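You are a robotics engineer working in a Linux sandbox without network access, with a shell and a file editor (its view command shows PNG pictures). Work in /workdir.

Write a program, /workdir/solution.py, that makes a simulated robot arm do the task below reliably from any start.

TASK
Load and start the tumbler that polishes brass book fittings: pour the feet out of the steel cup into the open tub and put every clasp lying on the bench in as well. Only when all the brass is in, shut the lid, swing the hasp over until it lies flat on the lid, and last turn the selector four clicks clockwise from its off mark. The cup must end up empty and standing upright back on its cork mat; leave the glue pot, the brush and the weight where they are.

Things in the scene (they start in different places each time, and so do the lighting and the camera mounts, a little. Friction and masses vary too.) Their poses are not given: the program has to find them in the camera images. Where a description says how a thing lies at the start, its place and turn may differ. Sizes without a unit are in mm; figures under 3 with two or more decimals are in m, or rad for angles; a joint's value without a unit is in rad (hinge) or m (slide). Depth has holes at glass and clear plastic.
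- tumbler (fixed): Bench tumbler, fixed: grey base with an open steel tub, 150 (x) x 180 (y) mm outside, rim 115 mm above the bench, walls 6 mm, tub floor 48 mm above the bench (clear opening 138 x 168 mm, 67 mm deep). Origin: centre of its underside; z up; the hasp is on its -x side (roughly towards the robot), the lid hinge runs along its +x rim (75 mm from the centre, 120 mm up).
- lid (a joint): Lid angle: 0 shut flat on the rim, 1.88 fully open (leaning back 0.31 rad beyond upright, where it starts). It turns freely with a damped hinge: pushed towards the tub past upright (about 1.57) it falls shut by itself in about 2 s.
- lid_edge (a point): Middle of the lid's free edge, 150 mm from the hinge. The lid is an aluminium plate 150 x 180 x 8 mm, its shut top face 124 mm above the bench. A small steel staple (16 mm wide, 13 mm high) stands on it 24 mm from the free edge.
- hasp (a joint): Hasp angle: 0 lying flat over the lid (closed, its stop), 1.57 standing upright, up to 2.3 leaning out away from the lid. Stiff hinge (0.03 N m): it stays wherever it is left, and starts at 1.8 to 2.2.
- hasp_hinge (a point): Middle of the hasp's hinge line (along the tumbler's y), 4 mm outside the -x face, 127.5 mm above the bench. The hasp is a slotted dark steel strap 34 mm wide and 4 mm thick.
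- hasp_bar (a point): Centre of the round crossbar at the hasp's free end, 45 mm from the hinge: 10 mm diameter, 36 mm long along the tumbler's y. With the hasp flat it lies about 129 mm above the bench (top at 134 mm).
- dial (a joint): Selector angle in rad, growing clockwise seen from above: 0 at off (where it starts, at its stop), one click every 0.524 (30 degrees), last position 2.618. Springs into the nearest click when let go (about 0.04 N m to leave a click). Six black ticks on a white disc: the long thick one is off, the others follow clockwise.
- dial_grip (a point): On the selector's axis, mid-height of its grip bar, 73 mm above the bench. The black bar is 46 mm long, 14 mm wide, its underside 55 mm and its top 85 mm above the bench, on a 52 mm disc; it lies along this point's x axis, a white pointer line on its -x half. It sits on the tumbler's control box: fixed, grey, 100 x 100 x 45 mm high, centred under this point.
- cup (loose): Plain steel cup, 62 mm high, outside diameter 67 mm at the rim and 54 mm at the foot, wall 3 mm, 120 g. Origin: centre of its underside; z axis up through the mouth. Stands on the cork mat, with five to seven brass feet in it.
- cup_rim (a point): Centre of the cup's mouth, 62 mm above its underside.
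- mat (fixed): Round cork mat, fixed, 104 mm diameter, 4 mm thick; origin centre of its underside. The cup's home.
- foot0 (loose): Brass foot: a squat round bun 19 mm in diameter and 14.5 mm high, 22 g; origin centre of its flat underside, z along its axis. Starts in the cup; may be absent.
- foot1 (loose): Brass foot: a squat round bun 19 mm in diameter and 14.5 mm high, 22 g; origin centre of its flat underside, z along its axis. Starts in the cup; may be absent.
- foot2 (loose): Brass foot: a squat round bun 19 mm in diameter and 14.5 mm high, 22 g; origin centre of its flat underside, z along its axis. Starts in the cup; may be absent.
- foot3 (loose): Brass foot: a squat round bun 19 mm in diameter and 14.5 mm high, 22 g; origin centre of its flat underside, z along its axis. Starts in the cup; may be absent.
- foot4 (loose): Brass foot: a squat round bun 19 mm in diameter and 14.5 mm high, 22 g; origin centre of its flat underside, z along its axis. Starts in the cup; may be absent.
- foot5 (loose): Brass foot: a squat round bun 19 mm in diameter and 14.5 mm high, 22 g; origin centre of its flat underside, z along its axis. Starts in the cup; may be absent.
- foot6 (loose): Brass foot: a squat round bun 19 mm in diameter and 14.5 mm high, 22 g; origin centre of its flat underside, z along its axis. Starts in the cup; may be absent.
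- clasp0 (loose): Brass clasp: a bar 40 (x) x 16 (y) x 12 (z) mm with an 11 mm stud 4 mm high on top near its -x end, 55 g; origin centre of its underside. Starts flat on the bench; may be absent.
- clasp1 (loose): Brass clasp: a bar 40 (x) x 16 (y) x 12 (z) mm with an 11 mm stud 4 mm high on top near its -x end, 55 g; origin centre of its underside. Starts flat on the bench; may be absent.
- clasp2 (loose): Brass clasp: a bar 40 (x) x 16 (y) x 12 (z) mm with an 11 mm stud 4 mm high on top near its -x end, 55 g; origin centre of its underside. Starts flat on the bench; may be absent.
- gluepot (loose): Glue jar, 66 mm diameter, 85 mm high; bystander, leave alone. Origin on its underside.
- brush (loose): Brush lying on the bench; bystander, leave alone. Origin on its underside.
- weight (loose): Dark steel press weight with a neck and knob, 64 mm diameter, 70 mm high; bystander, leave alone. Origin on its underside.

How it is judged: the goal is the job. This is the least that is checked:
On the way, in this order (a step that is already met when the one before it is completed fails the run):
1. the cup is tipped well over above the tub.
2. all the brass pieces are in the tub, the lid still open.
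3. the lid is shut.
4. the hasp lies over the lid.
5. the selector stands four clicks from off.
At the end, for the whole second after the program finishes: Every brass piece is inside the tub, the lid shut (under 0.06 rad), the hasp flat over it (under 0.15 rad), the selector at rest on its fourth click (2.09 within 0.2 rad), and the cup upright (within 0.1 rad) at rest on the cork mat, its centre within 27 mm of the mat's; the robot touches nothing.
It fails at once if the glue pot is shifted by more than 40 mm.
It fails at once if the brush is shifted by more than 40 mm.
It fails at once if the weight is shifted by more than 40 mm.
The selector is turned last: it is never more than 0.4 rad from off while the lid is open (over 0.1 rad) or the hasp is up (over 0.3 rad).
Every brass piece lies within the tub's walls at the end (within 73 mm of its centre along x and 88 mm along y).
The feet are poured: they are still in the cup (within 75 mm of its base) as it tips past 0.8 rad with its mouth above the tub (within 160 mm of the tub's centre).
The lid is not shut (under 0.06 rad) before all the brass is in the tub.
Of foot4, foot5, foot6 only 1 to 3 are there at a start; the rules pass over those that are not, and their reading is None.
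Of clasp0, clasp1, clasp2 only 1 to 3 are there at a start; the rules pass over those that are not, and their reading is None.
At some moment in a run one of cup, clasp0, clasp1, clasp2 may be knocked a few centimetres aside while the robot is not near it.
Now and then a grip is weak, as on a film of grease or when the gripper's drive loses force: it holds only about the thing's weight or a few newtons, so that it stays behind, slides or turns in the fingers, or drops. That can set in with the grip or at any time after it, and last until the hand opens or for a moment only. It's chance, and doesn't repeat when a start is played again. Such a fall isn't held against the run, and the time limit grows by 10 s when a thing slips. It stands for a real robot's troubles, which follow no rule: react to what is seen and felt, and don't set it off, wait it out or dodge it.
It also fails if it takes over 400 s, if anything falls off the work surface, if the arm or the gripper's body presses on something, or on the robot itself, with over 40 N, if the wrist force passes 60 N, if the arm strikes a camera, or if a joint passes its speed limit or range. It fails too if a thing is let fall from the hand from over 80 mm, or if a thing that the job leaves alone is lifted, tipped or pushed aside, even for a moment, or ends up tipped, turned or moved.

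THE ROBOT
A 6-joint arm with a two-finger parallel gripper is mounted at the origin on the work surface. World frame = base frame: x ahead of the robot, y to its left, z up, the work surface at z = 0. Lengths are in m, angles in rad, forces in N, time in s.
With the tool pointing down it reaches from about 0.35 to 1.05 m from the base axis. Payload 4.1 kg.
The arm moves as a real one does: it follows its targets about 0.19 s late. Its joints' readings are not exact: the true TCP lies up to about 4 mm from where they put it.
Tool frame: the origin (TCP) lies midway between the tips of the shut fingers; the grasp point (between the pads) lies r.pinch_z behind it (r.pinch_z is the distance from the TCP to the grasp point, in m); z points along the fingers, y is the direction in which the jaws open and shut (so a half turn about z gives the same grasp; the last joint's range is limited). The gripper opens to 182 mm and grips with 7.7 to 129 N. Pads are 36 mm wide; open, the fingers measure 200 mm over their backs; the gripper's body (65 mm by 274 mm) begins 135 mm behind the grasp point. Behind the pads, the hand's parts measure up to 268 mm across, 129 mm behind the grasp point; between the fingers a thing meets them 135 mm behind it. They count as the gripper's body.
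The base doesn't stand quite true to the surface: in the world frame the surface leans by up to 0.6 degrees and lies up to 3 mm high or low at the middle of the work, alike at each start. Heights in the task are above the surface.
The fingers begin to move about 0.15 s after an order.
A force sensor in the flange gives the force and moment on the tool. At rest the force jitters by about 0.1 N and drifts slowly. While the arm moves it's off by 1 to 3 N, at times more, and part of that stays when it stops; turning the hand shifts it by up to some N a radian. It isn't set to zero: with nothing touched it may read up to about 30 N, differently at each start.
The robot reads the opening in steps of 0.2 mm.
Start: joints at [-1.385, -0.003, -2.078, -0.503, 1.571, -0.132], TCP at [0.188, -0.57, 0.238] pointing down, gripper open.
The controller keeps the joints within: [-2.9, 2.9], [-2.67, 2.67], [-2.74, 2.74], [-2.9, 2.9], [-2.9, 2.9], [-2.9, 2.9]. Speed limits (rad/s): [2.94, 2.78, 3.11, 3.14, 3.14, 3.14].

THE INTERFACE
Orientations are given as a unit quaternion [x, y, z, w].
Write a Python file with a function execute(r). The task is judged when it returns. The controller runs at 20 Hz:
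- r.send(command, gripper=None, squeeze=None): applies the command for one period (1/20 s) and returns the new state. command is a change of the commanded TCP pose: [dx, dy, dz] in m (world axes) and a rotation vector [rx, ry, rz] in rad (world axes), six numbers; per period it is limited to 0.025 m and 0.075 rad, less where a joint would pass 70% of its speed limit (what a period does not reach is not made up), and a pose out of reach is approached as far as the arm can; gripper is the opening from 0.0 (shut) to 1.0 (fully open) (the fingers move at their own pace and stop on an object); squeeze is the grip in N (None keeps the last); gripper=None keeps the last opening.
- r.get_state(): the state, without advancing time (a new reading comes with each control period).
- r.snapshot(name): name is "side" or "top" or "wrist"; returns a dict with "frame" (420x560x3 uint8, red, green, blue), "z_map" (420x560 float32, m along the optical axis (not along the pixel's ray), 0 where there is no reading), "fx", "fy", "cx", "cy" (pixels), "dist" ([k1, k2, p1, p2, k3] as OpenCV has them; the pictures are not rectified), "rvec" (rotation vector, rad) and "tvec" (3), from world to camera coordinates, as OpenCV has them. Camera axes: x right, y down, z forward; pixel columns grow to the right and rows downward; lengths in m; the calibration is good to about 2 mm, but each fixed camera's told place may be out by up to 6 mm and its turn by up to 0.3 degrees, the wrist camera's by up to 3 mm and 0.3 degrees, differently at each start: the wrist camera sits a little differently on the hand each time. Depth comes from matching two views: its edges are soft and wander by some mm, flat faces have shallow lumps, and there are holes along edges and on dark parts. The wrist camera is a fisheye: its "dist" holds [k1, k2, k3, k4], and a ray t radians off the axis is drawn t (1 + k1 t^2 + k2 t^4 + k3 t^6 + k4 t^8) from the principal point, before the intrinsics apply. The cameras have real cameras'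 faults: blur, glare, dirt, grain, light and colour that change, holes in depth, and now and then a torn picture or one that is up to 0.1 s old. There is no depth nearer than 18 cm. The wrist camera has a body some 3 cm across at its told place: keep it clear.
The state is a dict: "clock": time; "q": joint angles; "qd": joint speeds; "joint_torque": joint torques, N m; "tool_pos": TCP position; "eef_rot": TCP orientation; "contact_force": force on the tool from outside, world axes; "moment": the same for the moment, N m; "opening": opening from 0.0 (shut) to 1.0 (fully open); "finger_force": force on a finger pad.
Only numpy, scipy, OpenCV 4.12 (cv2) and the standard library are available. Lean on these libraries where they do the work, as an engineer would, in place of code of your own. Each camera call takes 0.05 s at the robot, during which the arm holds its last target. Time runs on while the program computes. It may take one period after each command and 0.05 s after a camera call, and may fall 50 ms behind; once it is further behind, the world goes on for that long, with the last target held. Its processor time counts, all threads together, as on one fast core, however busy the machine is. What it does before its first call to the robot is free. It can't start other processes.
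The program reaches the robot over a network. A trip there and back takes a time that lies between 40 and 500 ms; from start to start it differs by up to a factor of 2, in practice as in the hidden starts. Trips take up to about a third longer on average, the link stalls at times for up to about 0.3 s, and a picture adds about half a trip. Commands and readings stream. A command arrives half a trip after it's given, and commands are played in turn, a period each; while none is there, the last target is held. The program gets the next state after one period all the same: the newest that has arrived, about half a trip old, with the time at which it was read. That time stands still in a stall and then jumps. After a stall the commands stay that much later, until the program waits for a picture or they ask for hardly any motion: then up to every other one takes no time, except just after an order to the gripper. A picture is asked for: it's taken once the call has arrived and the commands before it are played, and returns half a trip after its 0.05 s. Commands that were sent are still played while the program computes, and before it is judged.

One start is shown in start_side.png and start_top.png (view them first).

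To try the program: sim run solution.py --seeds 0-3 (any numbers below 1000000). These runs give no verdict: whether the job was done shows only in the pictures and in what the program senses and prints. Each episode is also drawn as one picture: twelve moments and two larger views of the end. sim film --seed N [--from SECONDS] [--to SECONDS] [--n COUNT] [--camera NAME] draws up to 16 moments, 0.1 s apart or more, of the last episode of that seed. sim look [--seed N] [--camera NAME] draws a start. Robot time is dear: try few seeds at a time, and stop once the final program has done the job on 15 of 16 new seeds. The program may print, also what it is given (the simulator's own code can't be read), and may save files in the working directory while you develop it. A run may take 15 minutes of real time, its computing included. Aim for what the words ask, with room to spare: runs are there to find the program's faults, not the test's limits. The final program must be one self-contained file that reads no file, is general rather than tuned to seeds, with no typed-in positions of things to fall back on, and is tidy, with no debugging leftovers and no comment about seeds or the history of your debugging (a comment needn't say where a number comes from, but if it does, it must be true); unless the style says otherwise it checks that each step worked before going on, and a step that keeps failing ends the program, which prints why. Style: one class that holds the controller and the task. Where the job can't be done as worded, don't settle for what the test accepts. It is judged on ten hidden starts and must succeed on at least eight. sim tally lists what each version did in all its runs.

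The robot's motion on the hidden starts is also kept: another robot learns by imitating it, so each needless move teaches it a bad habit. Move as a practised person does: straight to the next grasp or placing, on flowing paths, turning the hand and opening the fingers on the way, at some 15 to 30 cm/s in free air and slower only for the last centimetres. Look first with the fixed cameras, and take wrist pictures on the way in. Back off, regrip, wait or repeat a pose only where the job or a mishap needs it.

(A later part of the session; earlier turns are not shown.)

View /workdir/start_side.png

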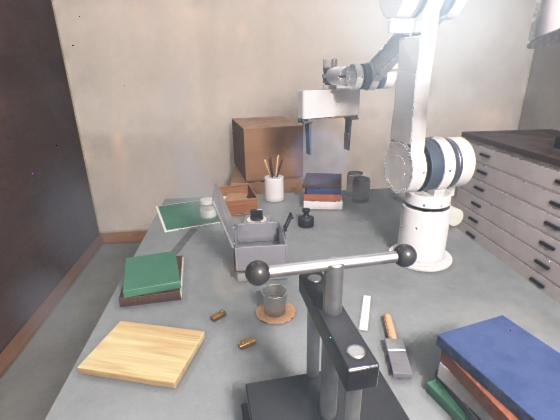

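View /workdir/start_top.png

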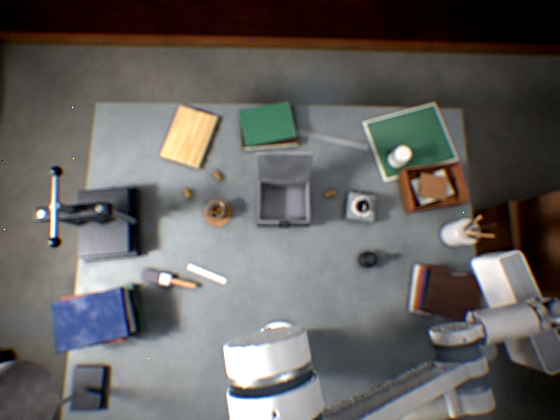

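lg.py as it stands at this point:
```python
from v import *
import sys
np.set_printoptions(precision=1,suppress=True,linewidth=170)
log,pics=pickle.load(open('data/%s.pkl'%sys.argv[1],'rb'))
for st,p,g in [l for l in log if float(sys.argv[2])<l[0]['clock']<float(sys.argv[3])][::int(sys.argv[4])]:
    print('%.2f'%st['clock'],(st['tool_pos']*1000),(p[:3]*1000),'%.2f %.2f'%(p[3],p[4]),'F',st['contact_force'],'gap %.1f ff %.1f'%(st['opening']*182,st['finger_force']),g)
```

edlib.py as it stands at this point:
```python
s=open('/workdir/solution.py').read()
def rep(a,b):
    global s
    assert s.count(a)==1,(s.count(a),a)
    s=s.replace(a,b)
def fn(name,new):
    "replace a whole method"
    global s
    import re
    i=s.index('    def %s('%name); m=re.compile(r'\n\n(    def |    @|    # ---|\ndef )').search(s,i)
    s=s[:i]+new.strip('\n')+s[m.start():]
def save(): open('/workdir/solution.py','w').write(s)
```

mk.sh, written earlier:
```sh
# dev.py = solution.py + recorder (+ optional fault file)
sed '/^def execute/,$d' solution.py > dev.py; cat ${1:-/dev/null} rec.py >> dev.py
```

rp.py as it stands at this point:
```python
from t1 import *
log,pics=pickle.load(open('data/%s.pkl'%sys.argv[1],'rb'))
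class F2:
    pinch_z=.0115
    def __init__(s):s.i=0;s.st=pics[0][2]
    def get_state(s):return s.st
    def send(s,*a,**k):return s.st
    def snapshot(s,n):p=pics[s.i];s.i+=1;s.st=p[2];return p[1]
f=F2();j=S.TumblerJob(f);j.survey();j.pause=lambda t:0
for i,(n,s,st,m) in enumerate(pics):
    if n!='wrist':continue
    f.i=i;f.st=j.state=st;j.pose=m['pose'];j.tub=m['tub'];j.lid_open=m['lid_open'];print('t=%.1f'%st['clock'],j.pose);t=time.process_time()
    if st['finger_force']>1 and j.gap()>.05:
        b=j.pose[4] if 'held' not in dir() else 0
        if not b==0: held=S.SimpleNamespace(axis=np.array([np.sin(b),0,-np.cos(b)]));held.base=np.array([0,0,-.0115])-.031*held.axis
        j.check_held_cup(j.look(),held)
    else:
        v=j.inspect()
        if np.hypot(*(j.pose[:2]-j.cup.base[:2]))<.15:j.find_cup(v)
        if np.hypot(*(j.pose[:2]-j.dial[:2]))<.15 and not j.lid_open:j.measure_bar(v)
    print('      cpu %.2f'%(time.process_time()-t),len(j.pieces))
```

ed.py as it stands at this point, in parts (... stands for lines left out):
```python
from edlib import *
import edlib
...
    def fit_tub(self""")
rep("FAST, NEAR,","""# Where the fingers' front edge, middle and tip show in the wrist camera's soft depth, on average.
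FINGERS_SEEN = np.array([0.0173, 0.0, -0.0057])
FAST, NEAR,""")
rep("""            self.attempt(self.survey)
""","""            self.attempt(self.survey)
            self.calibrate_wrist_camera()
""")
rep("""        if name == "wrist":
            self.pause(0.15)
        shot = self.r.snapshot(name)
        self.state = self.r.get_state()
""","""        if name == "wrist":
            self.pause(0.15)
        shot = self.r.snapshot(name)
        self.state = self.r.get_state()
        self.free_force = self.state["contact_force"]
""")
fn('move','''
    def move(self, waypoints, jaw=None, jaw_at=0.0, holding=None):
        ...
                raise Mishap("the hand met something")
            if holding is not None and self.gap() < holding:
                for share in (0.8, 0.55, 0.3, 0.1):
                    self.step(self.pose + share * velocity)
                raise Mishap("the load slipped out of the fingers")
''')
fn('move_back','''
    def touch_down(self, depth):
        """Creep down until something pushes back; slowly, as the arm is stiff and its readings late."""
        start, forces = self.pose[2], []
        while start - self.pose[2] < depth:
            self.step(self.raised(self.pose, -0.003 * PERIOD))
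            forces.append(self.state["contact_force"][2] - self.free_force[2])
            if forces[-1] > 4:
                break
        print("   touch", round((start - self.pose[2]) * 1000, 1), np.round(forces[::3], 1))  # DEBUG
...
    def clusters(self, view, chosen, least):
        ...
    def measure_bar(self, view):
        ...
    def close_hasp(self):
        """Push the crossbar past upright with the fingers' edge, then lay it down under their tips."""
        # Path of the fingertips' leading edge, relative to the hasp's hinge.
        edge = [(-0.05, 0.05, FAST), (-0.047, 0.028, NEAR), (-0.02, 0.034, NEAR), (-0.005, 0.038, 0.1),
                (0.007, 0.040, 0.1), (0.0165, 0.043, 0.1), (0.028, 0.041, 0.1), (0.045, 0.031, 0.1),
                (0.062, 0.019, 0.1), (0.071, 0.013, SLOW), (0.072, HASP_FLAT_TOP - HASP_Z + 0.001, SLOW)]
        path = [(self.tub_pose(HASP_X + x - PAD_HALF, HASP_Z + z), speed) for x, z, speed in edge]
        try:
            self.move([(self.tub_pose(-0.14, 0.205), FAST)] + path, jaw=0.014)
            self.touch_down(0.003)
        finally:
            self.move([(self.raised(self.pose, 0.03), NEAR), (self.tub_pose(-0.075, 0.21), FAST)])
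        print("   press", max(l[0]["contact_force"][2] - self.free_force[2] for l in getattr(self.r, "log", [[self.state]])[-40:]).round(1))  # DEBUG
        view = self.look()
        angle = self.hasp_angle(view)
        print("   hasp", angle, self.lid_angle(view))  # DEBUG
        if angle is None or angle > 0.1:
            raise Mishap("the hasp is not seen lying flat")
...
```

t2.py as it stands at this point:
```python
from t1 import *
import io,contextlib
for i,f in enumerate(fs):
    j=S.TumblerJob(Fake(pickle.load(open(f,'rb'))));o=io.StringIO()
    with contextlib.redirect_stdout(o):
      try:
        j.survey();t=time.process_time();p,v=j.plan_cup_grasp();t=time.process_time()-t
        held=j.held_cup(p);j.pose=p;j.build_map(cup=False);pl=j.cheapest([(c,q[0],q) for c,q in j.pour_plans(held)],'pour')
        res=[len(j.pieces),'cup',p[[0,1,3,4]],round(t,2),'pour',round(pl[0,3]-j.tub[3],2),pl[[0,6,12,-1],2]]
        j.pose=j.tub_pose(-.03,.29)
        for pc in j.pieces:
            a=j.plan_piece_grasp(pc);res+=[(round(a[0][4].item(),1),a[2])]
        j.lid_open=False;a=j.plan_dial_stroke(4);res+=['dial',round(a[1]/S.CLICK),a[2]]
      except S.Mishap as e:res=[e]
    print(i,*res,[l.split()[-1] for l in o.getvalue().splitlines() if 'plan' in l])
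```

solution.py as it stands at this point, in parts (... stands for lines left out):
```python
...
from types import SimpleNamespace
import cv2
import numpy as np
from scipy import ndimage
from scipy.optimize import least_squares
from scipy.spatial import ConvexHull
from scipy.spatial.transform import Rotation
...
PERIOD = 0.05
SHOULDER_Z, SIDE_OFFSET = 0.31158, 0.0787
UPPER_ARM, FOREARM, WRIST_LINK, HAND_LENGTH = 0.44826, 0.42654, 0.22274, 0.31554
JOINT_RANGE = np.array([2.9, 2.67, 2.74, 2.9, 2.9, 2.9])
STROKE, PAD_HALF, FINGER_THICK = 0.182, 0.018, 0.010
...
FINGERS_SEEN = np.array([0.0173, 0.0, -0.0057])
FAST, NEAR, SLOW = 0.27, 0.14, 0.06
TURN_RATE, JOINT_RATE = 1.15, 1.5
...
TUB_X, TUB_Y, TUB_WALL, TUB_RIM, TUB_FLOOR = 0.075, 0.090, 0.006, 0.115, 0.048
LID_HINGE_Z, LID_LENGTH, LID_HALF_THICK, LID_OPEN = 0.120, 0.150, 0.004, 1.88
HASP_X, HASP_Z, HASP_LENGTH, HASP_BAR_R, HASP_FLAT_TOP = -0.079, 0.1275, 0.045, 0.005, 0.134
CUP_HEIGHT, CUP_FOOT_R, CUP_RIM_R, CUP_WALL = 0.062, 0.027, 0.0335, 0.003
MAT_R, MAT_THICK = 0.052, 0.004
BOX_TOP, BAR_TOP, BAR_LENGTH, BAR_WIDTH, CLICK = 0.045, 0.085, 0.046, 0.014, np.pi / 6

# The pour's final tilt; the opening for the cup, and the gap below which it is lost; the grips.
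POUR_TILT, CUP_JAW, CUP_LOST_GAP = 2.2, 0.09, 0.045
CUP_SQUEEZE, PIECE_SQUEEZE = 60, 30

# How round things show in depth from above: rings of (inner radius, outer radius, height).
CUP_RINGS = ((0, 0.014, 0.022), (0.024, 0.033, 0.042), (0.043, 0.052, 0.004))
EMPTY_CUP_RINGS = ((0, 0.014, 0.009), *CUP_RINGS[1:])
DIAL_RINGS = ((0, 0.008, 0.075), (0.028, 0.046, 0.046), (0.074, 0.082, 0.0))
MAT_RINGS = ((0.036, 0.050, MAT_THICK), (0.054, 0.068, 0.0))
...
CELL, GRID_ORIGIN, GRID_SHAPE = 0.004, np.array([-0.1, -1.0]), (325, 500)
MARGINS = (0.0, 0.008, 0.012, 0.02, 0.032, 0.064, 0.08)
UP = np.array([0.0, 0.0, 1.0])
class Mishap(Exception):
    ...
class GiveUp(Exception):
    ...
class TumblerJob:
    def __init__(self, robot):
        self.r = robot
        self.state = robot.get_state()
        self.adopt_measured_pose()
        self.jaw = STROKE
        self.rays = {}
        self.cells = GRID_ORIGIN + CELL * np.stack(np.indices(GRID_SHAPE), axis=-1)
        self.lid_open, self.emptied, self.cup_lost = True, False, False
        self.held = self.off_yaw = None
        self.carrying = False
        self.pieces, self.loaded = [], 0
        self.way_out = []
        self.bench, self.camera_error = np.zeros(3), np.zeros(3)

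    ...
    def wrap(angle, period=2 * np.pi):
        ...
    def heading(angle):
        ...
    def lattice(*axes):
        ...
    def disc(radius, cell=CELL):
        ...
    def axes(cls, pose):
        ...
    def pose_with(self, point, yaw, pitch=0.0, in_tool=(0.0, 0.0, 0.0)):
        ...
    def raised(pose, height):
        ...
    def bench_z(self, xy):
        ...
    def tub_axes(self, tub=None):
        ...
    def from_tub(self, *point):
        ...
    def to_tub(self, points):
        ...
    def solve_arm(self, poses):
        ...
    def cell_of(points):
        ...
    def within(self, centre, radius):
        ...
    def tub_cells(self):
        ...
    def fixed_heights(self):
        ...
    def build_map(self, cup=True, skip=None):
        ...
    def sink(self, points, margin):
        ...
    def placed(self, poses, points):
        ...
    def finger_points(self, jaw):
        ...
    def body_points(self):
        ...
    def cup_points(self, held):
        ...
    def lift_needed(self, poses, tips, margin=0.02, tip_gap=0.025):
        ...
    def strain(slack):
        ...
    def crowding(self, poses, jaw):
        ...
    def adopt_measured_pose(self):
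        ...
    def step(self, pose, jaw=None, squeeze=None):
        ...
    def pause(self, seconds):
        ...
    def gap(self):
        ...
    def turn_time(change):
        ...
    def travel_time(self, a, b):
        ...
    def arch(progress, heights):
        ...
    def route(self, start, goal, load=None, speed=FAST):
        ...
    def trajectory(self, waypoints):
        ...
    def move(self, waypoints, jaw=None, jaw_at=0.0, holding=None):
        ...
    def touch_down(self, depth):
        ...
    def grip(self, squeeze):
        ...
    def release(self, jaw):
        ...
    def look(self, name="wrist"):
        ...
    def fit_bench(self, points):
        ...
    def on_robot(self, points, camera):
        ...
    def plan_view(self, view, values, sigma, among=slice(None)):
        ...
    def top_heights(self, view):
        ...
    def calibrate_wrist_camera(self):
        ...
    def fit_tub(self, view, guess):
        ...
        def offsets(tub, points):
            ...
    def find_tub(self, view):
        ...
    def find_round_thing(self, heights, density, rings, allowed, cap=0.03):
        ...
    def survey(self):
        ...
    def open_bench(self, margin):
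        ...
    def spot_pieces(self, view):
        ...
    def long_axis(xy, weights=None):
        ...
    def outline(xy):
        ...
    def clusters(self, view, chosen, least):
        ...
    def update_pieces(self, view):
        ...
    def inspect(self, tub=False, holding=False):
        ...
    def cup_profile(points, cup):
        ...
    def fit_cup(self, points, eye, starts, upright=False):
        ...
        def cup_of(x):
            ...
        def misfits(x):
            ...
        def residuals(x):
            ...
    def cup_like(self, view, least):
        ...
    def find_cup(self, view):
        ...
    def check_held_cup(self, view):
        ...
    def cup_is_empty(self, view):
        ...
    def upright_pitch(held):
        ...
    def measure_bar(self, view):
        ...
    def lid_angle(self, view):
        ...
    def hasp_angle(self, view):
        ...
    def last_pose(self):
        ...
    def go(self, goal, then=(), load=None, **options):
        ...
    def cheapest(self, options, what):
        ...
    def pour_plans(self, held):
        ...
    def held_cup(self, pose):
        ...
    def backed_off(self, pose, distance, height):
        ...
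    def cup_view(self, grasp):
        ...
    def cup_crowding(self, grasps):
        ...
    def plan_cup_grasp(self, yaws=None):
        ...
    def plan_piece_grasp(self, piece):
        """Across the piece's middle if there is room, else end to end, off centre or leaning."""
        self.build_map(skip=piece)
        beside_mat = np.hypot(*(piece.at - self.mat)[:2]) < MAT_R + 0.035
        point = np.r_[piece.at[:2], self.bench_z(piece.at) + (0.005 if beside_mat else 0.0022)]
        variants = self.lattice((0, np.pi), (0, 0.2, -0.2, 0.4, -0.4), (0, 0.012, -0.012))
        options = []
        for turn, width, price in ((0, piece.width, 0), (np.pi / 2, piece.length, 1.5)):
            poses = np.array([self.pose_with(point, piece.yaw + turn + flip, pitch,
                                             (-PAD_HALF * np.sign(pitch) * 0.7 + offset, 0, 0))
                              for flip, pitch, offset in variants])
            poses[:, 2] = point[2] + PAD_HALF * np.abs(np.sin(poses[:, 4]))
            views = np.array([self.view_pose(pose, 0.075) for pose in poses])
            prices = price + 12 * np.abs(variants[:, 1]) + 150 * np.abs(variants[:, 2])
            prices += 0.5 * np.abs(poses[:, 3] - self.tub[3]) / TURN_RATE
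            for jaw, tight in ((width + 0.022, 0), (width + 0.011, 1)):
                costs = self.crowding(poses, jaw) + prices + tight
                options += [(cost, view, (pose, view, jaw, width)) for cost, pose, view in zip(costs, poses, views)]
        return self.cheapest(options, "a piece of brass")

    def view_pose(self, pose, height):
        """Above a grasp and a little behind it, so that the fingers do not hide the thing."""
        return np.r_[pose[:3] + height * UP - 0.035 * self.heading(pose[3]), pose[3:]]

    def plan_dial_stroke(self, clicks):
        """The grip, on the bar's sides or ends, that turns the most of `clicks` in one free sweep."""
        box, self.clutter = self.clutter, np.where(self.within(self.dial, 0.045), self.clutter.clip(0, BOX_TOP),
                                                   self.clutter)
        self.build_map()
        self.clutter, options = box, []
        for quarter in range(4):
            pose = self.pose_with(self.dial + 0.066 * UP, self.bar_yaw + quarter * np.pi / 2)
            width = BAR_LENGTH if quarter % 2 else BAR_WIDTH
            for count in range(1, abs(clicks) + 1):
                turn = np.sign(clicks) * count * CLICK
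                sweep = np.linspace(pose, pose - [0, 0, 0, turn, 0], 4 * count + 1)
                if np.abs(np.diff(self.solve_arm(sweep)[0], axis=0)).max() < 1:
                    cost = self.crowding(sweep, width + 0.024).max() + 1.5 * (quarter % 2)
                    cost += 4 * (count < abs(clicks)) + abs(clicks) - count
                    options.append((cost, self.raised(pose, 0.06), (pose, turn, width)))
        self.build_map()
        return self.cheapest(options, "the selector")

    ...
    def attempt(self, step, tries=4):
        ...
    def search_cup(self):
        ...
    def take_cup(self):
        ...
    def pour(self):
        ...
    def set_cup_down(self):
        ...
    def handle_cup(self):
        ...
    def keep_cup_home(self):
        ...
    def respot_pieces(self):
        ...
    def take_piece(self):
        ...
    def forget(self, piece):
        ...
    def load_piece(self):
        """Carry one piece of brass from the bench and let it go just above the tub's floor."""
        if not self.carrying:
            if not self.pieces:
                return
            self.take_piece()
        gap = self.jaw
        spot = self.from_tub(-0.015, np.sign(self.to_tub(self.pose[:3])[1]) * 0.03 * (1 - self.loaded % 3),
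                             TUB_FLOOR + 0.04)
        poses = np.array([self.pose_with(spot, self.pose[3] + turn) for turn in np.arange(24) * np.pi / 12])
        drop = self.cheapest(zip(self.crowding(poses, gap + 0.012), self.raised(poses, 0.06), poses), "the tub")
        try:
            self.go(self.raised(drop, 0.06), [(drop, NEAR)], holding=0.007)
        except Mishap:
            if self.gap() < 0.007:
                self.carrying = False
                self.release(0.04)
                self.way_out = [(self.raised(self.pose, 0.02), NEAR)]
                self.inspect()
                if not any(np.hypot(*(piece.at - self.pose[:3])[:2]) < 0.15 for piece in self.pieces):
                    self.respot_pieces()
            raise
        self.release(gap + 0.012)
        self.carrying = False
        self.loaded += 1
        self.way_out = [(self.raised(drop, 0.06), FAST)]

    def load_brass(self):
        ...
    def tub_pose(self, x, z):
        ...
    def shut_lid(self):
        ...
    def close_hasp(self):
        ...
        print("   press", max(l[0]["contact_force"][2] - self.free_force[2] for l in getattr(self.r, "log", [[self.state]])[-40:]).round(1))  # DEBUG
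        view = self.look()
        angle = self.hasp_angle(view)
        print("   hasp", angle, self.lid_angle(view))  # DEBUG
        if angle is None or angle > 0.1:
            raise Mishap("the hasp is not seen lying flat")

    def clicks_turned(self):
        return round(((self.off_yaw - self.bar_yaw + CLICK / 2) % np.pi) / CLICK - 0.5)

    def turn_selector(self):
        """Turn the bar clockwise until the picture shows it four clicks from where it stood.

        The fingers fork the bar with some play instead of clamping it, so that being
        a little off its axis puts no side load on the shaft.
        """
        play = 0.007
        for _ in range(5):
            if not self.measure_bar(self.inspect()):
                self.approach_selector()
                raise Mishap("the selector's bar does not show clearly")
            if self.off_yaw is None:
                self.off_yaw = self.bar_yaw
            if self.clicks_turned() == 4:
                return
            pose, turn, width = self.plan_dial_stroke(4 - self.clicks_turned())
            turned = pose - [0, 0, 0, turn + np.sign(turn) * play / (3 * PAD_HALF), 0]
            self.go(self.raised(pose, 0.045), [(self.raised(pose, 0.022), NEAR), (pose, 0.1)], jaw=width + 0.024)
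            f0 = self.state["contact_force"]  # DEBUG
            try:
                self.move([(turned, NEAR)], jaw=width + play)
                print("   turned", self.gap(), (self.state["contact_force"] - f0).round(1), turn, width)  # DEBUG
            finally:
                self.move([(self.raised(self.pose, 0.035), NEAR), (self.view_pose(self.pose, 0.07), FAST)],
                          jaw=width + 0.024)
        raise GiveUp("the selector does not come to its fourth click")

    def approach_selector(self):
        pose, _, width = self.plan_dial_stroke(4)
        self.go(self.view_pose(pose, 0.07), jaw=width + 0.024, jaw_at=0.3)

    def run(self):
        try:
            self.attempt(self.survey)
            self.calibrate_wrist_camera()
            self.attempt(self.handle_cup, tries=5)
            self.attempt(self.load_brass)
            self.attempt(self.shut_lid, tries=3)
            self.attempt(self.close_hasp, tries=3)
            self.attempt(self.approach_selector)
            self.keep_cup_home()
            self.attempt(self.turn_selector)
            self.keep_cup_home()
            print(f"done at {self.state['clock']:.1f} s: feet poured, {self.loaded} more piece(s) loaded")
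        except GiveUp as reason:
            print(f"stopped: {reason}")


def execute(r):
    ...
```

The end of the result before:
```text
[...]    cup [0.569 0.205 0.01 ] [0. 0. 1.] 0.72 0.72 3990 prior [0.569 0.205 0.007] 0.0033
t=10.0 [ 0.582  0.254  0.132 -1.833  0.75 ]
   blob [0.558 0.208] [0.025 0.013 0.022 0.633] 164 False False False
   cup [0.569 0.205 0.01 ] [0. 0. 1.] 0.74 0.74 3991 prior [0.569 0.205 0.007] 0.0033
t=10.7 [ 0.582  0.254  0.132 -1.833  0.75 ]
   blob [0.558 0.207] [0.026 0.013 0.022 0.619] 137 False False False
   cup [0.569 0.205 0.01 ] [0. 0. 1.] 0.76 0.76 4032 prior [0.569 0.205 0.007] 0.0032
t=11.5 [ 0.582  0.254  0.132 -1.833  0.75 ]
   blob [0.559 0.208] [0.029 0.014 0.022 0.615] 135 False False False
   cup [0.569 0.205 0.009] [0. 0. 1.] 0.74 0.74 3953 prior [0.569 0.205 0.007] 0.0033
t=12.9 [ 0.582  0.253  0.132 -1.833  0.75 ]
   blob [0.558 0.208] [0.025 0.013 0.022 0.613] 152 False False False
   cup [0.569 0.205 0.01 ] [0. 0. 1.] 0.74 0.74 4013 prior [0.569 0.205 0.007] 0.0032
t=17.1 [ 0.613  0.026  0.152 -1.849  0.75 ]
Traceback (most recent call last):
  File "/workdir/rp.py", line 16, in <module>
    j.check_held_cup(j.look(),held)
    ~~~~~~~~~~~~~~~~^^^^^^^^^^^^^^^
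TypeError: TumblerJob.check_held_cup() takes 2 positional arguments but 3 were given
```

```bash
cd /workdir; sed -i 's/j.check_held_cup(j.look(),held)/j.held=held;j.check_held_cup(j.look())/' rp.py; sh mk.sh; sim run dev.py --seeds 1-4 | grep -v "blob.*False False"
```

```text
seed 1: ran (47.98 s, 1.28 s of it while the program computed)
  peaks (forces smoothed over 0.04 s; joint_speed as a share of its limit): {'wrist_N': 7.7, 'joint_speed': 0.41}
  printed:
       bar [ 0.2919 -0.3363] 2.647 [0.0477 0.0217] 72
       camera [-0.6 -2.5  0.1]
       plan the cup 10.8
       cup [0.4667 0.3377 0.0107] [0. 0. 1.] 0.9 0.9 4682 prior [0.464  0.352  0.0074] 0.0045
       mat [0.456  0.336  0.0044] 0.189439
       plan the cup 7.1
       grip 0.061677777777777776 59.261021519673704 [ 0.462  0.346  0.034 -1.047 -1.05 ]
       plan the pour 5.1
       tub None
       held [-0.0054  0.0024  0.0024] 0.006139090499709177 0.003 0.97 7813 gap 0.061677777777777776 59.62119998737535
       pour [[0.152, -2.208, -1.05], [0.159, -2.208, -0.317], [0.172, -2.208, 0.417], [0.146, -2.208, 1.15]]
       held [-0.0003 -0.0001  0.0021] 0.025680120217560054 0.005 0.96 7874 gap 0.06143399209486167 59.56238139845027
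       plan the mat 2.5
       held [ 0.0009  0.0034 -0.0064] -0.0017894194147827225 0.01 0.95 8033 gap 0.06143399209486167 59.681461470863724
       down 1.7
       plan a view of the cup 1.2
       blob [0.489 0.179] [0.0401 0.0162 0.0124 0.5991] 519 True True True
       cup [0.457  0.338  0.0096] [0. 0. 1.] 0.81 0.81 2633 prior [0.456  0.336  0.0109] 0.0037
       inside 0 1084
       plan a piece of brass 1.4
       blob [0.492 0.179] [0.0396 0.016  0.0123 0.6235] 785 True True True
       plan a piece of brass 0.5
       grip 0.0158 30.0 [ 0.492  0.179  0.005 -1.78   0.   ]
       plan the tub 1.3
       tub [  5.2  -8.3   1.2 -16.4]
       lid 0.26662597973620694 0.7190686991518155 33.8417
       lid 0.006309493932089835 2.1794456020543667 34.2833
       lidz 0.12475433232090442
       touch 3.0 [-0.5  0.6  0.1  0.9  1.1  0.6  0.5]
       press 1.1
       hasp 0.016566036856992632 -0.0005145108004451255
       plan the selector 4.5
       home [ 0.003 -0.002  0.   ] 0.16735436
       bar [ 0.2977 -0.3451] 2.648 [0.0452 0.0131] 798
       plan the selector 2.8
       turned 0.020965568730786123 [-5.7 -2.8 -0.7] 2.0943951023931953 0.014
       bar [ 0.2992 -0.3448] 0.57 [0.0439 0.0137] 778
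       home [ 0.003 -0.002 -0.002] 0.15194078
    done at 46.5 s: feet poured, 1 more piece(s) loaded
    r_528_-110
seed 2: ran (49.83 s, 1.25 s of it while the program computed)
  peaks (forces smoothed over 0.04 s; joint_speed as a share of its limit): {'wrist_N': 8.93, 'joint_speed': 0.45}
  printed:
       bar [ 0.44   -0.1622] 2.769 [0.0469 0.018 ] 57
       camera [-1.7 -0.1  1.4]
       plan the cup 8.6
       blob [0.62  0.363] [0.04   0.0161 0.0122 0.4857] 757 True True True
       cup [0.5106 0.3194 0.0103] [0. 0. 1.] 0.92 0.92 4260 prior [0.524  0.328  0.0066] 0.004
       mat [0.512 0.32  0.004] 0.16865799
       plan the cup 4.8
       grip 0.06338427755819061 58.18065430823481 [ 0.501  0.317  0.033  0.262 -1.05 ]
       plan the pour 3.4
       tub None
       held [-0.0072 -0.001  -0.0059] -0.003026786449198182 -0.001 0.96 7890 gap 0.06338427755819061 58.89052854065085
       pour [[0.155, -1.51, -1.05], [0.164, -1.51, -0.317], [0.153, -1.51, 0.417], [0.147, -1.51, 1.15]]
       held [-0.002   0.0013  0.0044] 0.07091155938969296 -0.001 0.95 8259 gap 0.06338427755819061 59.51454196147097
       plan the mat 2.8
       held [-0.0068  0.0001 -0.0026] -0.0050065791296157736 0.004 0.95 8198 gap 0.06338427755819061 59.51871101555298
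       down 2.1
       plan a view of the cup 1.1
       blob [0.62  0.364] [0.04   0.016  0.012  0.4526] 557 True True True
       cup [0.5131 0.321  0.01  ] [0. 0. 1.] 0.88 0.88 2588 prior [0.512  0.32   0.0105] 0.0041
       inside 0 1097
       plan a piece of brass 1.9
       blob [0.619 0.365] [0.0388 0.0148 0.0122 0.4938] 721 True True True
       plan a piece of brass 0.4
       grip 0.0158 30.0 [ 0.619  0.365  0.007 -1.15   0.   ]
       plan the tub 1.2
       tub [ -6.6  -4.2   1.4 -12. ]
       lid 0.47382211190199325 1.9740744022159942 35.6583
       lid 0.008792824580084672 1.9809872930074746 36.1667
       lidz 0.12499023187030463
       touch 3.0 [ 0.6 -0.3 -0.   0.7  0.8  0.4  0.4]
       press 1.4
       hasp 0.031489894142235506 -0.0022890853381671832
       plan the selector 1.3
       home [-0.001 -0.005 -0.   ] 0.16475783
       bar [ 0.4372 -0.1663] 2.698 [0.0446 0.0139] 772
       plan the selector 0.4
       turned 0.020965568730786123 [-1.8  0.5  0.4] 2.0943951023931953 0.014
       bar [ 0.4381 -0.1643] 0.569 [0.0456 0.0134] 780
       home [-0.001 -0.005  0.001] 0.16712517
    done at 48.3 s: feet poured, 1 more piece(s) loaded
    r_521_95
seed 3: ran (60.47 s, 1.46 s of it while the program computed)
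  peaks (forces smoothed over 0.04 s; joint_speed as a share of its limit): {'wrist_N': 7.44, 'joint_speed': 0.46}
  printed:
       bar [ 0.3118 -0.3529] 2.352 [0.0469 0.023 ] 74
       camera [ 0.6 -0.5 -0.4]
       plan the cup 8.5
       blob [0.467 0.37 ] [0.0418 0.0164 0.0125 0.6903] 757 True True True
       blob [0.551 0.267] [0.0399 0.0165 0.0124 0.6638] 837 True True True
       cup [0.4253 0.1916 0.0093] [0. 0. 1.] 0.89 0.89 4399 prior [0.428  0.192  0.0111] 0.0032
       mat [0.424  0.188  0.0032] 0.16624291
       plan the cup 4.3
       grip 0.06314049187527448 58.715310357274575 [ 0.418  0.185  0.032  0.785 -1.05 ]
       plan the pour 3.2
       tub None
       held [-0.0039 -0.0013 -0.0019] -0.0036466347884873684 -0.004 0.96 7988 gap 0.06314049187527448 58.96675596730347
       pour [[0.155, 1.282, -1.05], [0.16, 1.282, -0.317], [0.172, 1.282, 0.417], [0.153, 1.282, 1.15]]
       held [-0.0038 -0.0016  0.0028] 0.07657124228183287 -0.008 0.97 7875 gap 0.06265292050944225 59.36197705094969
       plan the mat 1.9
       held [-0.0045  0.0012  0.0019] -0.029734326387270582 -0.002 0.95 8373 gap 0.06265292050944225 59.38140226488031
       down 1.8
       plan a view of the cup 1.1
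       blob [0.467 0.369] [0.0405 0.0183 0.0123 0.6437] 524 True True True
       blob [0.553 0.266] [0.041  0.018  0.0123 0.6545] 489 True True True
       cup [0.4269 0.1879 0.0089] [0. 0. 1.] 0.86 0.86 2587 prior [0.424  0.188  0.0097] 0.0034
       inside 0 1045
       plan a piece of brass 1.5
       blob [0.466 0.37 ] [0.0408 0.0156 0.0121 0.6634] 744 True True True
       blob [0.552 0.267] [0.0412 0.0164 0.0122 0.6526] 850 True True True
       plan a piece of brass 1.1
       grip 0.0158 30.0 [0.552 0.267 0.007 2.007 0.   ]
       plan the tub 2.0
       plan a piece of brass 4.3
       blob [ 0.565 -0.32 ] [0.0396 0.0167 0.0122 0.6868] 841 True True True
       plan a piece of brass 2.9
       grip 0.0395 30.0 [ 0.565 -0.32   0.004  1.327  0.   ]
       plan the tub 1.7
       plan a piece of brass 2.1
       blob [0.465 0.371] [0.0404 0.0154 0.0123 0.6672] 811 True True True
       plan a piece of brass 0.7
       grip 0.0158 30.0 [ 0.465  0.371  0.007 -0.652  0.   ]
       plan the tub 2.0
       tub [ 2.   4.3 -4.6 -7.1]
       lid 0.37245068330979036 1.2439946558955168 46.5167
       lid 0.003035540111242518 2.1016795471899146 46.95
       lidz 0.12444986833232534
       touch 3.0 [0.1 1.  1.6 0.7 0.9 1.1 0.6]
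       press 1.6
       hasp 0.03307902164136894 -0.002861228544583502
       plan the selector 1.5
       home [ 0.001 -0.     0.001] 0.1811368
       bar [ 0.3122 -0.3489] 2.323 [0.0445 0.0133] 775
       plan the selector 0.4
       turned 0.020965568730786123 [-1.5 -2.  -1.2] 2.0943951023931953 0.014
       bar [ 0.3128 -0.3493] 0.24 [0.0451 0.0131] 808
       home [ 0.001 -0.    -0.002] 0.16802317
    done at 59.0 s: feet poured, 3 more piece(s) loaded
    r_524_-91
seed 4: ran (66.76 s, 1.35 s of it while the program computed)
  peaks (forces smoothed over 0.04 s; joint_speed as a share of its limit): {'wrist_N': 10.43, 'joint_speed': 0.46}
  printed:
       bar [0.4389 0.3727] 0.064 [0.0383 0.0145] 43
       camera [ 1.3 -0.5  3.1]
       plan the cup 7.5
       cup [ 0.3832 -0.2081  0.0082] [0. 0. 1.] 0.84 0.84 4430 prior [ 0.38   -0.216  -0.0004] 0.0017
       mat [ 0.372  -0.204   0.0016] 0.19211058
       plan the cup 6.4
       grip 0.06265292050944225 58.939854289882305 [ 0.377 -0.202  0.03  -0.785 -0.9  ]
       plan the pour 4.6
       tub [ 2.7  1.5  6.2 17.4]
       held [-0.0017  0.0007 -0.0029] -0.00036974382987120524 0.01 0.96 8412 gap 0.06265292050944225 59.631013353048274
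       pour [[0.155, -1.614, -0.9], [0.165, -1.614, -0.167], [0.181, -1.614, 0.567], [0.15, -1.614, 1.3]]
       held [-0.003   0.0024  0.0023] 0.059189477031944215 -0.019 0.95 8294 gap 0.062165349143610014 59.4607597472168
       plan the mat 2.0
       held [-0.0058  0.0018  0.0056] 0.03900664417668398 -0.024 0.96 8437 gap 0.062165349143610014 59.616760205535684
       down 2.5
       plan a view of the cup 1.3
       cup [ 0.3742 -0.199   0.0077] [0. 0. 1.] 0.85 0.85 2570 prior [ 0.372  -0.204   0.0081] 0.0015
       inside 0 1095
       plan a piece of brass 6.2
       blob [0.54  0.361] [0.0401 0.0163 0.0124 0.6248] 809 True True True
       plan a piece of brass 2.9
       grip 0.0395 30.0 [0.54  0.361 0.007 0.137 0.   ]
       plan the tub 1.6
       tub [-0.7  2.2  0.6  1.3]
       lid 0.42870898531478363 2.1380513753784465 33.8417
       lid 0.003076565555699419 2.1443014302675416 34.5
       lidz 0.12444921142646463
       touch 3.0 [-0.9  0.  -0.3 -0.7 -0.1 -0.1 -0.6]
       press 1.0
       hasp 0.046376375152311515 -0.0019054045135978575
       plan the selector 9.4
       home [-0.001  0.008 -0.001] 0.14757262
       bar [0.4403 0.3798] 0.2 [0.0459 0.0133] 808
       plan the selector 8.4
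       turned 0.05290149319279754 [ 0.4 -1.9 -1.1] 1.0471975511965976 0.046
       bar [0.4387 0.3797] 0.194 [0.0446 0.0138] 781
       plan the selector 9.2
       turned 0.05290149319279754 [-0.7 -1.6 -0.2] 1.0471975511965976 0.046
       bar [0.4386 0.3793] 0.28 [0.0443 0.0151] 694
       plan the selector 9.3
       turned 0.05290149319279754 [ 0.1 -0.9 -0.7] 1.0471975511965976 0.046
       bar [0.4378 0.3794] 0.233 [0.0455 0.0136] 713
       plan the selector 9.2
       turned 0.05290149319279754 [-0.2 -1.4 -0.2] 1.0471975511965976 0.046
       bar [0.4386 0.3795] 0.244 [0.0446 0.0136] 785
       plan the selector 9.2
       turned 0.05290149319279754 [-0.4 -4.  -1. ] 1.0471975511965976 0.046
    stopped: the selector does not come to its fourth click
    r_549_52
seed 1 drawn, picture: /workdir/pics/film_36_1.png
seed 2 drawn, picture: /workdir/pics/film_36_2.png
seed 3 drawn, picture: /workdir/pics/film_36_3.png
seed 4 drawn, picture: /workdir/pics/film_36_4.png
4 run
```

View /workdir/pics/film_36_3.png

```bash
cd /workdir; python3 lg.py r_524_-91 47 52 2; python3 -c "
import pickle;l,p=pickle.load(open('data/r_524_-91.pkl','rb'));print(p[-1][3]['tub'])"
```

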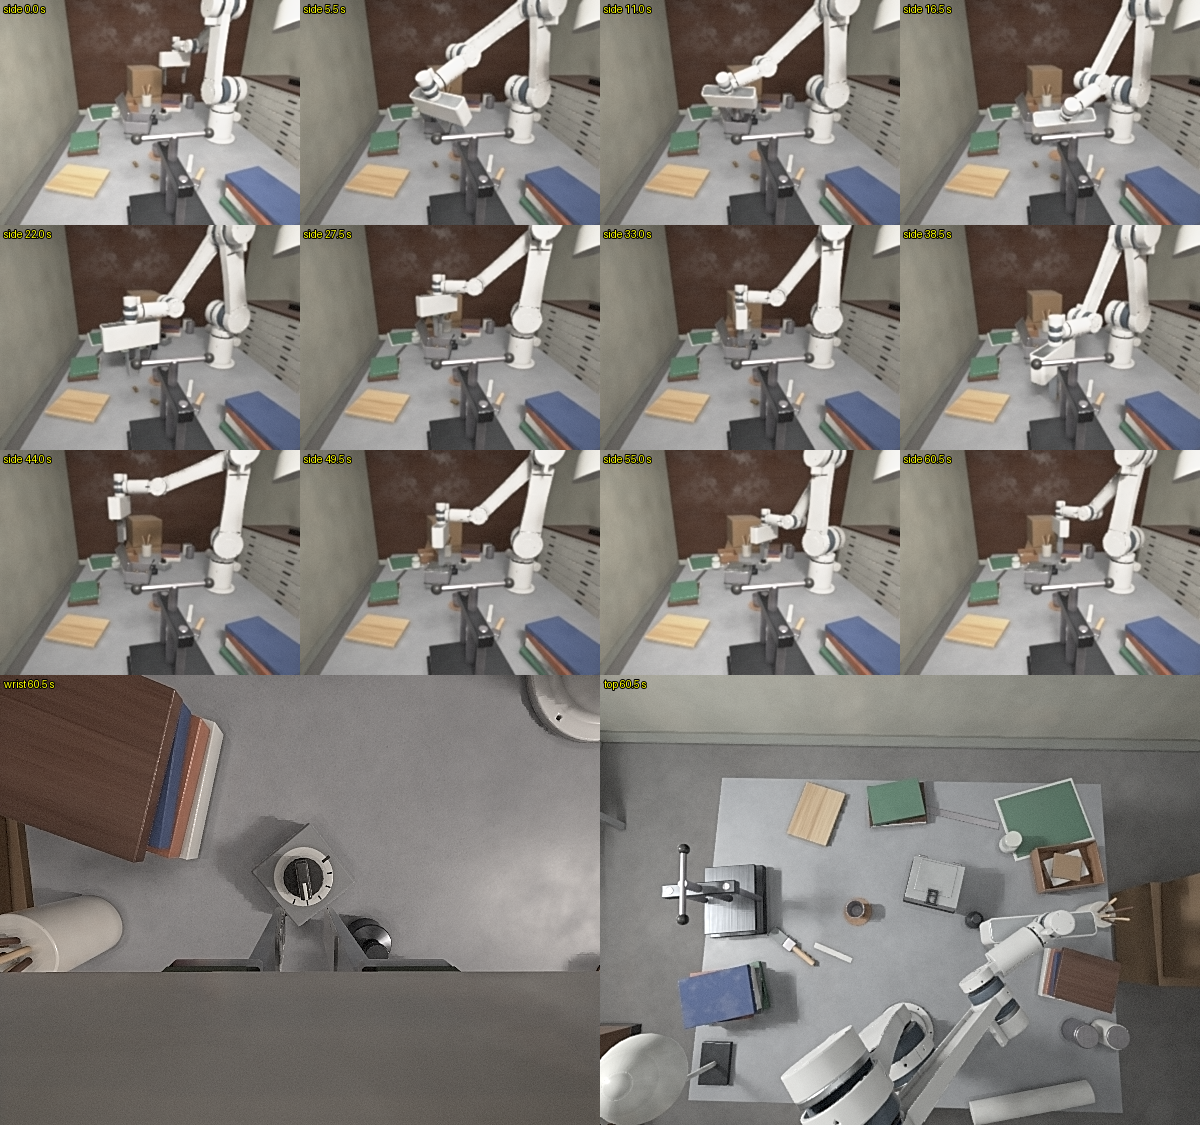

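```text
47.05 [402.5 -64.  228.5] [402.1 -63.8 227.6] -0.22 0.00 F [2.5 0.2 0.7] gap 13.9 ff 0.0 None
47.15 [402.5 -64.  228.5] [399.8 -63.3 224.2] -0.22 0.00 F [2.7 0.1 0.2] gap 13.9 ff 0.0 None
47.25 [402.5 -64.  228.5] [393.6 -61.9 212.8] -0.22 0.00 F [2.6 0.1 0.7] gap 13.9 ff 0.0 None
47.35 [402.  -64.  227.7] [386.5 -60.4 194.1] -0.22 0.00 F [2.5 0.3 0.9] gap 13.9 ff 0.0 None
47.44 [400.1 -63.6 224.1] [383.7 -59.8 176. ] -0.22 0.00 F [2.7 1.  1.7] gap 13.9 ff 0.0 None
47.55 [394.7 -62.5 212.5] [387.6 -60.6 165.3] -0.22 0.00 F [ 2.5  0.5 -0.2] gap 13.9 ff 0.0 None
47.65 [389.  -61.2 197.3] [396.9 -62.7 162.7] -0.22 0.00 F [ 0.7 -0.6 -0. ] gap 13.9 ff 0.0 None
47.75 [386.6 -60.6 182.5] [408.4 -65.2 164.5] -0.22 0.00 F [1.3 0.6 0.6] gap 13.9 ff 0.0 None
47.84 [388.2 -61.3 172. ] [419.1 -67.5 167.1] -0.22 0.00 F [0.9 0.1 0.2] gap 13.9 ff 0.0 None
47.95 [392.5 -62.9 163.5] [428.8 -69.7 169.3] -0.22 0.00 F [ 1.9  1.  -1. ] gap 13.9 ff 0.0 None
48.04 [397.8 -64.9 159.9] [438.3 -71.8 171.2] -0.22 0.00 F [-0.1  0.3 -1.8] gap 13.9 ff 0.0 None
48.14 [408.2 -68.7 161.9] [447.7 -73.8 171.9] -0.22 0.00 F [-0.4  2.1  0.9] gap 13.9 ff 0.8 None
48.25 [421.  -72.1 166.1] [456.9 -75.9 170.2] -0.22 0.00 F [-0.1 -0.4 -0.2] gap 13.9 ff 0.5 None
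48.35 [433.5 -73.8 170. ] [465.6 -77.8 166.2] -0.22 0.00 F [ 0.4  0.9 -0.8] gap 13.9 ff 0.5 None
48.45 [444.9 -75.1 171.8] [474.  -79.6 161.1] -0.22 0.00 F [ 0.7  1.4 -0.2] gap 13.9 ff 0.2 None
48.53 [453.5 -76.2 171.3] [481.9 -81.4 155.6] -0.22 0.00 F [1.  1.6 0.2] gap 13.9 ff 0.2 None
48.64 [463.2 -78.  167.9] [489.  -82.9 150.6] -0.22 0.00 F [0.5 0.5 0.8] gap 13.9 ff 0.2 None
48.75 [472.1 -79.9 162.7] [494.4 -84.1 146.3] -0.22 0.00 F [1.  0.4 1. ] gap 13.9 ff 0.2 None
48.85 [479.9 -81.6 157.3] [497.9 -84.9 142.5] -0.22 0.00 F [1.9 1.5 1.1] gap 13.9 ff 0.2 None
48.95 [486.8 -83.1 152.1] [499.5 -85.2 139.7] -0.22 0.00 F [ 1.9 -0.4  0.5] gap 13.9 ff 0.2 None
49.05 [492.7 -84.2 147.6] [499.9 -85.3 138.4] -0.22 0.00 F [2.  0.8 0.1] gap 13.9 ff 0.2 None
49.14 [496.4 -84.9 144.1] [499.9 -85.3 138.2] -0.22 0.00 F [ 2.3 -0.3  0.5] gap 13.9 ff 0.2 None
49.25 [498.6 -85.2 140.9] [499.9 -85.3 137.9] -0.22 0.00 F [ 1.3 -0.3  1. ] gap 13.9 ff 0.2 None
49.34 [499.4 -85.3 139.5] [499.9 -85.3 137.6] -0.22 0.00 F [1.2 0.2 1.5] gap 13.9 ff 0.2 None
49.43 [499.9 -85.4 139.3] [499.9 -85.3 137.3] -0.22 0.00 F [1.9 0.7 1.9] gap 13.9 ff 0.2 None
49.55 [500.4 -85.6 139.3] [499.9 -85.3 137. ] -0.22 0.00 F [1.7 0.4 1.1] gap 13.9 ff 0.2 None
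49.65 [500.6 -85.6 139.1] [499.9 -85.3 136.7] -0.22 0.00 F [1.9 0.3 1.5] gap 13.9 ff 0.2 None
49.75 [500.7 -85.7 138.8] [499.9 -85.3 136.4] -0.22 0.00 F [1.7 0.3 1.3] gap 13.9 ff 0.2 None
49.85 [500.8 -86.  138.6] [499.9 -85.3 136.1] -0.22 0.00 F [1.6 0.1 1.4] gap 13.9 ff 0.2 None
49.95 [500.9 -86.2 138.3] [499.9 -85.3 135.8] -0.22 0.00 F [1.9 0.5 0.8] gap 13.9 ff 0.2 None
50.05 [501.1 -86.3 138.2] [499.9 -85.3 135.5] -0.22 0.00 F [1.3 0.1 0.9] gap 13.9 ff 0.2 None
50.13 [501.2 -86.3 138. ] [499.9 -85.3 135.2] -0.22 0.00 F [1.3 0.3 1. ] gap 13.9 ff 0.2 None
50.25 [501.5 -86.4 137.9] [499.9 -85.3 136. ] -0.22 0.00 F [1.  0.4 1. ] gap 13.9 ff 0.2 None
50.35 [501.7 -86.5 137.8] [499.9 -85.3 140.3] -0.22 0.00 F [0.9 0.5 1. ] gap 13.9 ff 0.2 None
50.44 [501.7 -86.5 137.6] [499.2 -85.2 150.2] -0.22 0.00 F [1.4 0.5 0.6] gap 13.9 ff 0.2 None
50.55 [501.7 -86.5 137.6] [494.1 -84.1 164.7] -0.22 0.00 F [1.6 0.4 0.7] gap 13.9 ff 0.2 None
50.64 [499.2 -85.6 137.6] [482.1 -81.4 181.5] -0.22 0.00 F [ 3.4  0.3 -0.3] gap 13.9 ff 0.0 None
50.75 [494.  -83.9 143.5] [466.8 -78.  197.8] -0.22 0.00 F [ 1.9  0.1 -1.2] gap 13.9 ff 0.0 None
50.85 [490.1 -82.5 157.4] [455.8 -75.6 208.6] -0.22 0.00 F [ 2.  -0.9  0.1] gap 13.9 ff 0.0 None
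50.95 [481.2 -79.5 174.1] [451.6 -74.7 212.7] -0.22 0.00 F [ 2.7  1.1 -0.3] gap 13.9 ff 0.0 None
51.04 [472.3 -76.5 191.6] [451.1 -74.6 213.2] -0.22 0.00 F [ 2.  -0.7  0.5] gap 13.9 ff 0.0 None
51.14 [464.4 -73.9 207.2] [451.1 -74.6 213.2] -0.22 0.00 F [0.1 1.1 2.2] gap 13.9 ff 0.0 None
51.61 [451.5 -74.5 213. ] [451.  -74.8 213.2] -0.22 0.00 F [ 2.2  0.5 -0.8] gap 13.9 ff 0.0 None
51.69 [451.4 -74.9 213.4] [448.7 -78.2 212.6] -0.22 0.00 F [ 1.7  0.  -0.1] gap 13.9 ff 0.0 None
51.80 [451.3 -75.2 213.8] [441.5 -89.5 210.6] -0.25 0.00 F [ 2.4  0.5 -0.2] gap 13.9 ff 0.0 None
51.91 [450.8 -75.9 213.8] [ 429.8 -108.7  206.9] -0.29 0.00 F [2.6 0.5 0.2] gap 13.9 ff 0.0 None
[ 0.52434899 -0.09070848  0.00321288 -0.21665193]
```

```bash
cd /workdir; cat > ed.py <<'E'
from edlib import *
import edlib,re
i=edlib.s.index("    def touch_down");k=edlib.s.index("    def grip(");edlib.s=edlib.s[:i]+edlib.s[k:]
rep("            self.touch_down(0.003)\n","            self.pause(0.15)\n")
rep("(0.072, HASP_FLAT_TOP - HASP_Z + 0.001, SLOW)]","(0.072, HASP_FLAT_TOP - HASP_Z - self.hasp_press, SLOW / 2)]")
rep("""        if angle is None or angle > 0.1:
""","""        if angle is None or angle > 0.09:
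            self.hasp_press += 0.001
""")
rep("        self.carrying = False\n\n    # ---","        self.carrying = False\n\n    # ---") if 0 else None
rep("self.held = self.off_yaw = None\n","self.held = self.off_yaw = None\n        self.hasp_press = 0.0015  # joint friction leaves the hand about this far above its target\n")
rep("else 0.0022)","else 0.0018)")
fn('turn_selector','''
    def turn_selector(self):
        """Turn the bar clockwise until the picture shows it four clicks from where it stood.

        On the bar's sides the fingers fork it with some play instead of clamping it,
        so that being a little off its axis puts no side load on the shaft.
        """
        for _ in range(6):
            if not self.measure_bar(self.inspect()):
                self.approach_selector()
                raise Mishap("the selector's bar does not show clearly")
            if self.off_yaw is None:
                self.off_yaw = self.bar_yaw
            if self.clicks_to_go() == 0:
                return
            pose, turn, width = self.plan_dial_stroke()
            self.go(self.raised(pose, 0.045), [(self.raised(pose, 0.022), NEAR), (pose, 0.1)], jaw=width + 0.024)
            try:
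                if width == BAR_WIDTH:
                    turn += np.sign(turn) * FORK_PLAY / (3 * PAD_HALF)
                    self.move([(pose - [0, 0, 0, turn, 0], NEAR)], jaw=width + FORK_PLAY)
                else:
                    self.grip(BAR_SQUEEZE)
                    self.move([(pose - [0, 0, 0, turn, 0], NEAR)])
                print("   turned", self.gap(), (self.state["contact_force"] - self.free_force).round(1), turn, width)  # DEBUG
            finally:
                self.step(self.pose, width + 0.024)
                self.pause(0.1)
                self.move([(self.raised(self.pose, 0.035), NEAR), (self.view_pose(self.pose, 0.07), FAST)])
        raise GiveUp("the selector does not come to its fourth click")
''')
fn('clicks_turned','''
    def clicks_to_go(self):
        if self.off_yaw is None:
            return 4
        return 4 - round((self.off_yaw - self.bar_yaw) / CLICK) % 6
''')
rep("def plan_dial_stroke(self, clicks):","def plan_dial_stroke(self):")
rep('''turns the most of `clicks` in one free sweep."""
''','''turns the most clicks in one free sweep."""
        clicks = self.clicks_to_go() or 1
''')
rep("self.plan_dial_stroke(4)","self.plan_dial_stroke()")
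rep("CUP_SQUEEZE, PIECE_SQUEEZE = 60, 30","CUP_SQUEEZE, PIECE_SQUEEZE, BAR_SQUEEZE, FORK_PLAY = 60, 30, 10, 0.007")
save()
E
python3 ed.py; sed -i 's/plan_dial_stroke(4)/plan_dial_stroke()/' t2.py; sh mk.sh; sim run dev.py --seeds 4-9 > o.txt; cat > f.sh <<'E'
grep -E "^seed|peaks| s: |done|stopped|r_[0-9]|Error|Trace|File|${2:-hasp |press|turned|home|down|inside}" $1 | cut -c1-170
E
sh f.sh o.txt
```

```text
seed 4: ran (53.4 s, 1.24 s of it while the program computed)
  peaks (forces smoothed over 0.04 s; joint_speed as a share of its limit): {'wrist_N': 21.15, 'joint_speed': 0.44}
       down 1.8
       inside 0 1105
       press 1.7
       hasp 0.04854969224545 -0.001433272662341683
       home [ 0.003  0.004 -0.001] 0.16987784
       turned 0.04607549407114624 [-6.4 -5.6 10.3] 1.0471975511965976 0.046
       turned 0.020965568730786123 [-4.2  3.3 -0.1] 1.1768271808262272 0.014
       home [-0.001  0.004 -0.004] 0.14643022
    done at 51.9 s: feet poured, 1 more piece(s) loaded
    r_549_52
seed 5: ran (53.17 s, 1.25 s of it while the program computed)
  peaks (forces smoothed over 0.04 s; joint_speed as a share of its limit): {'wrist_N': 13.66, 'joint_speed': 0.48}
       down 0.6
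       inside 0 983
       press 2.0
       hasp 0.05552245252031701 -0.0025394611096538323
       home [-0.002  0.003 -0.001] 0.17820603
       turned 0.04607549407114624 [ 2.3 -7.8  3.8] 0.5235987755982988 0.046
       turned 0.020965568730786123 [-2.   0.   0.7] 1.7004259564245263 0.014
       home [-0.002  0.003 -0.002] 0.17411575
    done at 51.7 s: feet poured, 1 more piece(s) loaded
    r_546_137
seed 6: ran (69.77 s, 1.8 s of it while the program computed)
  peaks (forces smoothed over 0.04 s; joint_speed as a share of its limit): {'wrist_N': 9.72, 'joint_speed': 0.47}
       down 2.5
       inside 0 1076
       press 1.3
       hasp 0.03698738669154628 -0.0015964341484515183
       home [ 0.016  0.07  -0.002] 0.23602271
    46.5 s: the cup is not seen on the middle of its mat
       down 0.6
       home [-0.004 -0.01  -0.   ] 0.1880139
       turned 0.020965568730786123 [-2.8 -4.5 -0.1] 2.224024732022825 0.014
       home [-0.004 -0.01  -0.004] 0.1702696
    done at 68.3 s: feet poured, 2 more piece(s) loaded
    r_570_67
seed 7: ran (56.42 s, 1.27 s of it while the program computed)
  peaks (forces smoothed over 0.04 s; joint_speed as a share of its limit): {'wrist_N': 7.29, 'joint_speed': 0.46}
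       down 1.7
       inside 0 1113
       press 2.2
       hasp 0.060615234621555714 -0.0009227053755973781
       home [ 0.003 -0.003  0.001] 0.15031722
       turned 0.020965568730786123 [ 0.6 -4.3 -1. ] 2.224024732022825 0.014
       home [0.003 0.001 0.002] 0.17268719
    done at 54.8 s: feet poured, 2 more piece(s) loaded
    r_544_5
seed 8: ran (73.13 s, 1.66 s of it while the program computed)
  peaks (forces smoothed over 0.04 s; joint_speed as a share of its limit): {'wrist_N': 12.4, 'joint_speed': 0.48}
       down 1.6
       inside 0 1074
    45.5 s: load_piece: the load slipped out of the fingers
       press 1.0
       hasp 0.059933725943758134 -0.0029868660223491853
       home [0.004 0.001 0.001] 0.16014606
       turned 0.020965568730786123 [-10.8  -0.6  -0.4] 2.224024732022825 0.014
       home [ 0.     0.001 -0.003] 0.16899966
    done at 71.7 s: feet poured, 3 more piece(s) loaded
    r_549_75
seed 9: ran (68.28 s, 1.39 s of it while the program computed)
  peaks (forces smoothed over 0.04 s; joint_speed as a share of its limit): {'wrist_N': 27.83, 'joint_speed': 0.38}
       down 1.6
       inside 0 1087
       press 1.9
       hasp 0.06818482965943856 -0.006134588742839342
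       home [ 0.006 -0.    -0.   ] 0.1737381
    46.7 s: turn_selector: the hand met something
    50.6 s: turn_selector: the hand met something
    55.7 s: turn_selector: the hand met something
       turned 0.04583170838823013 [-8.9 -2.7  8.3] 1.5707963267948966 0.046
       turned 0.020965568730786123 [-1.4 -5.4  1.1] 0.6532284052279285 0.014
       home [ 0.002 -0.    -0.002] 0.17732634
    done at 66.8 s: feet poured, 1 more piece(s) loaded
    r_511_68
seed 4 drawn, picture: /workdir/pics/film_42_4.png
seed 5 drawn, picture: /workdir/pics/film_42_5.png
seed 6 drawn, picture: /workdir/pics/film_42_6.png
seed 7 drawn, picture: /workdir/pics/film_42_7.png
seed 8 drawn, picture: /workdir/pics/film_42_8.png
seed 9 drawn, picture: /workdir/pics/film_42_9.png
```

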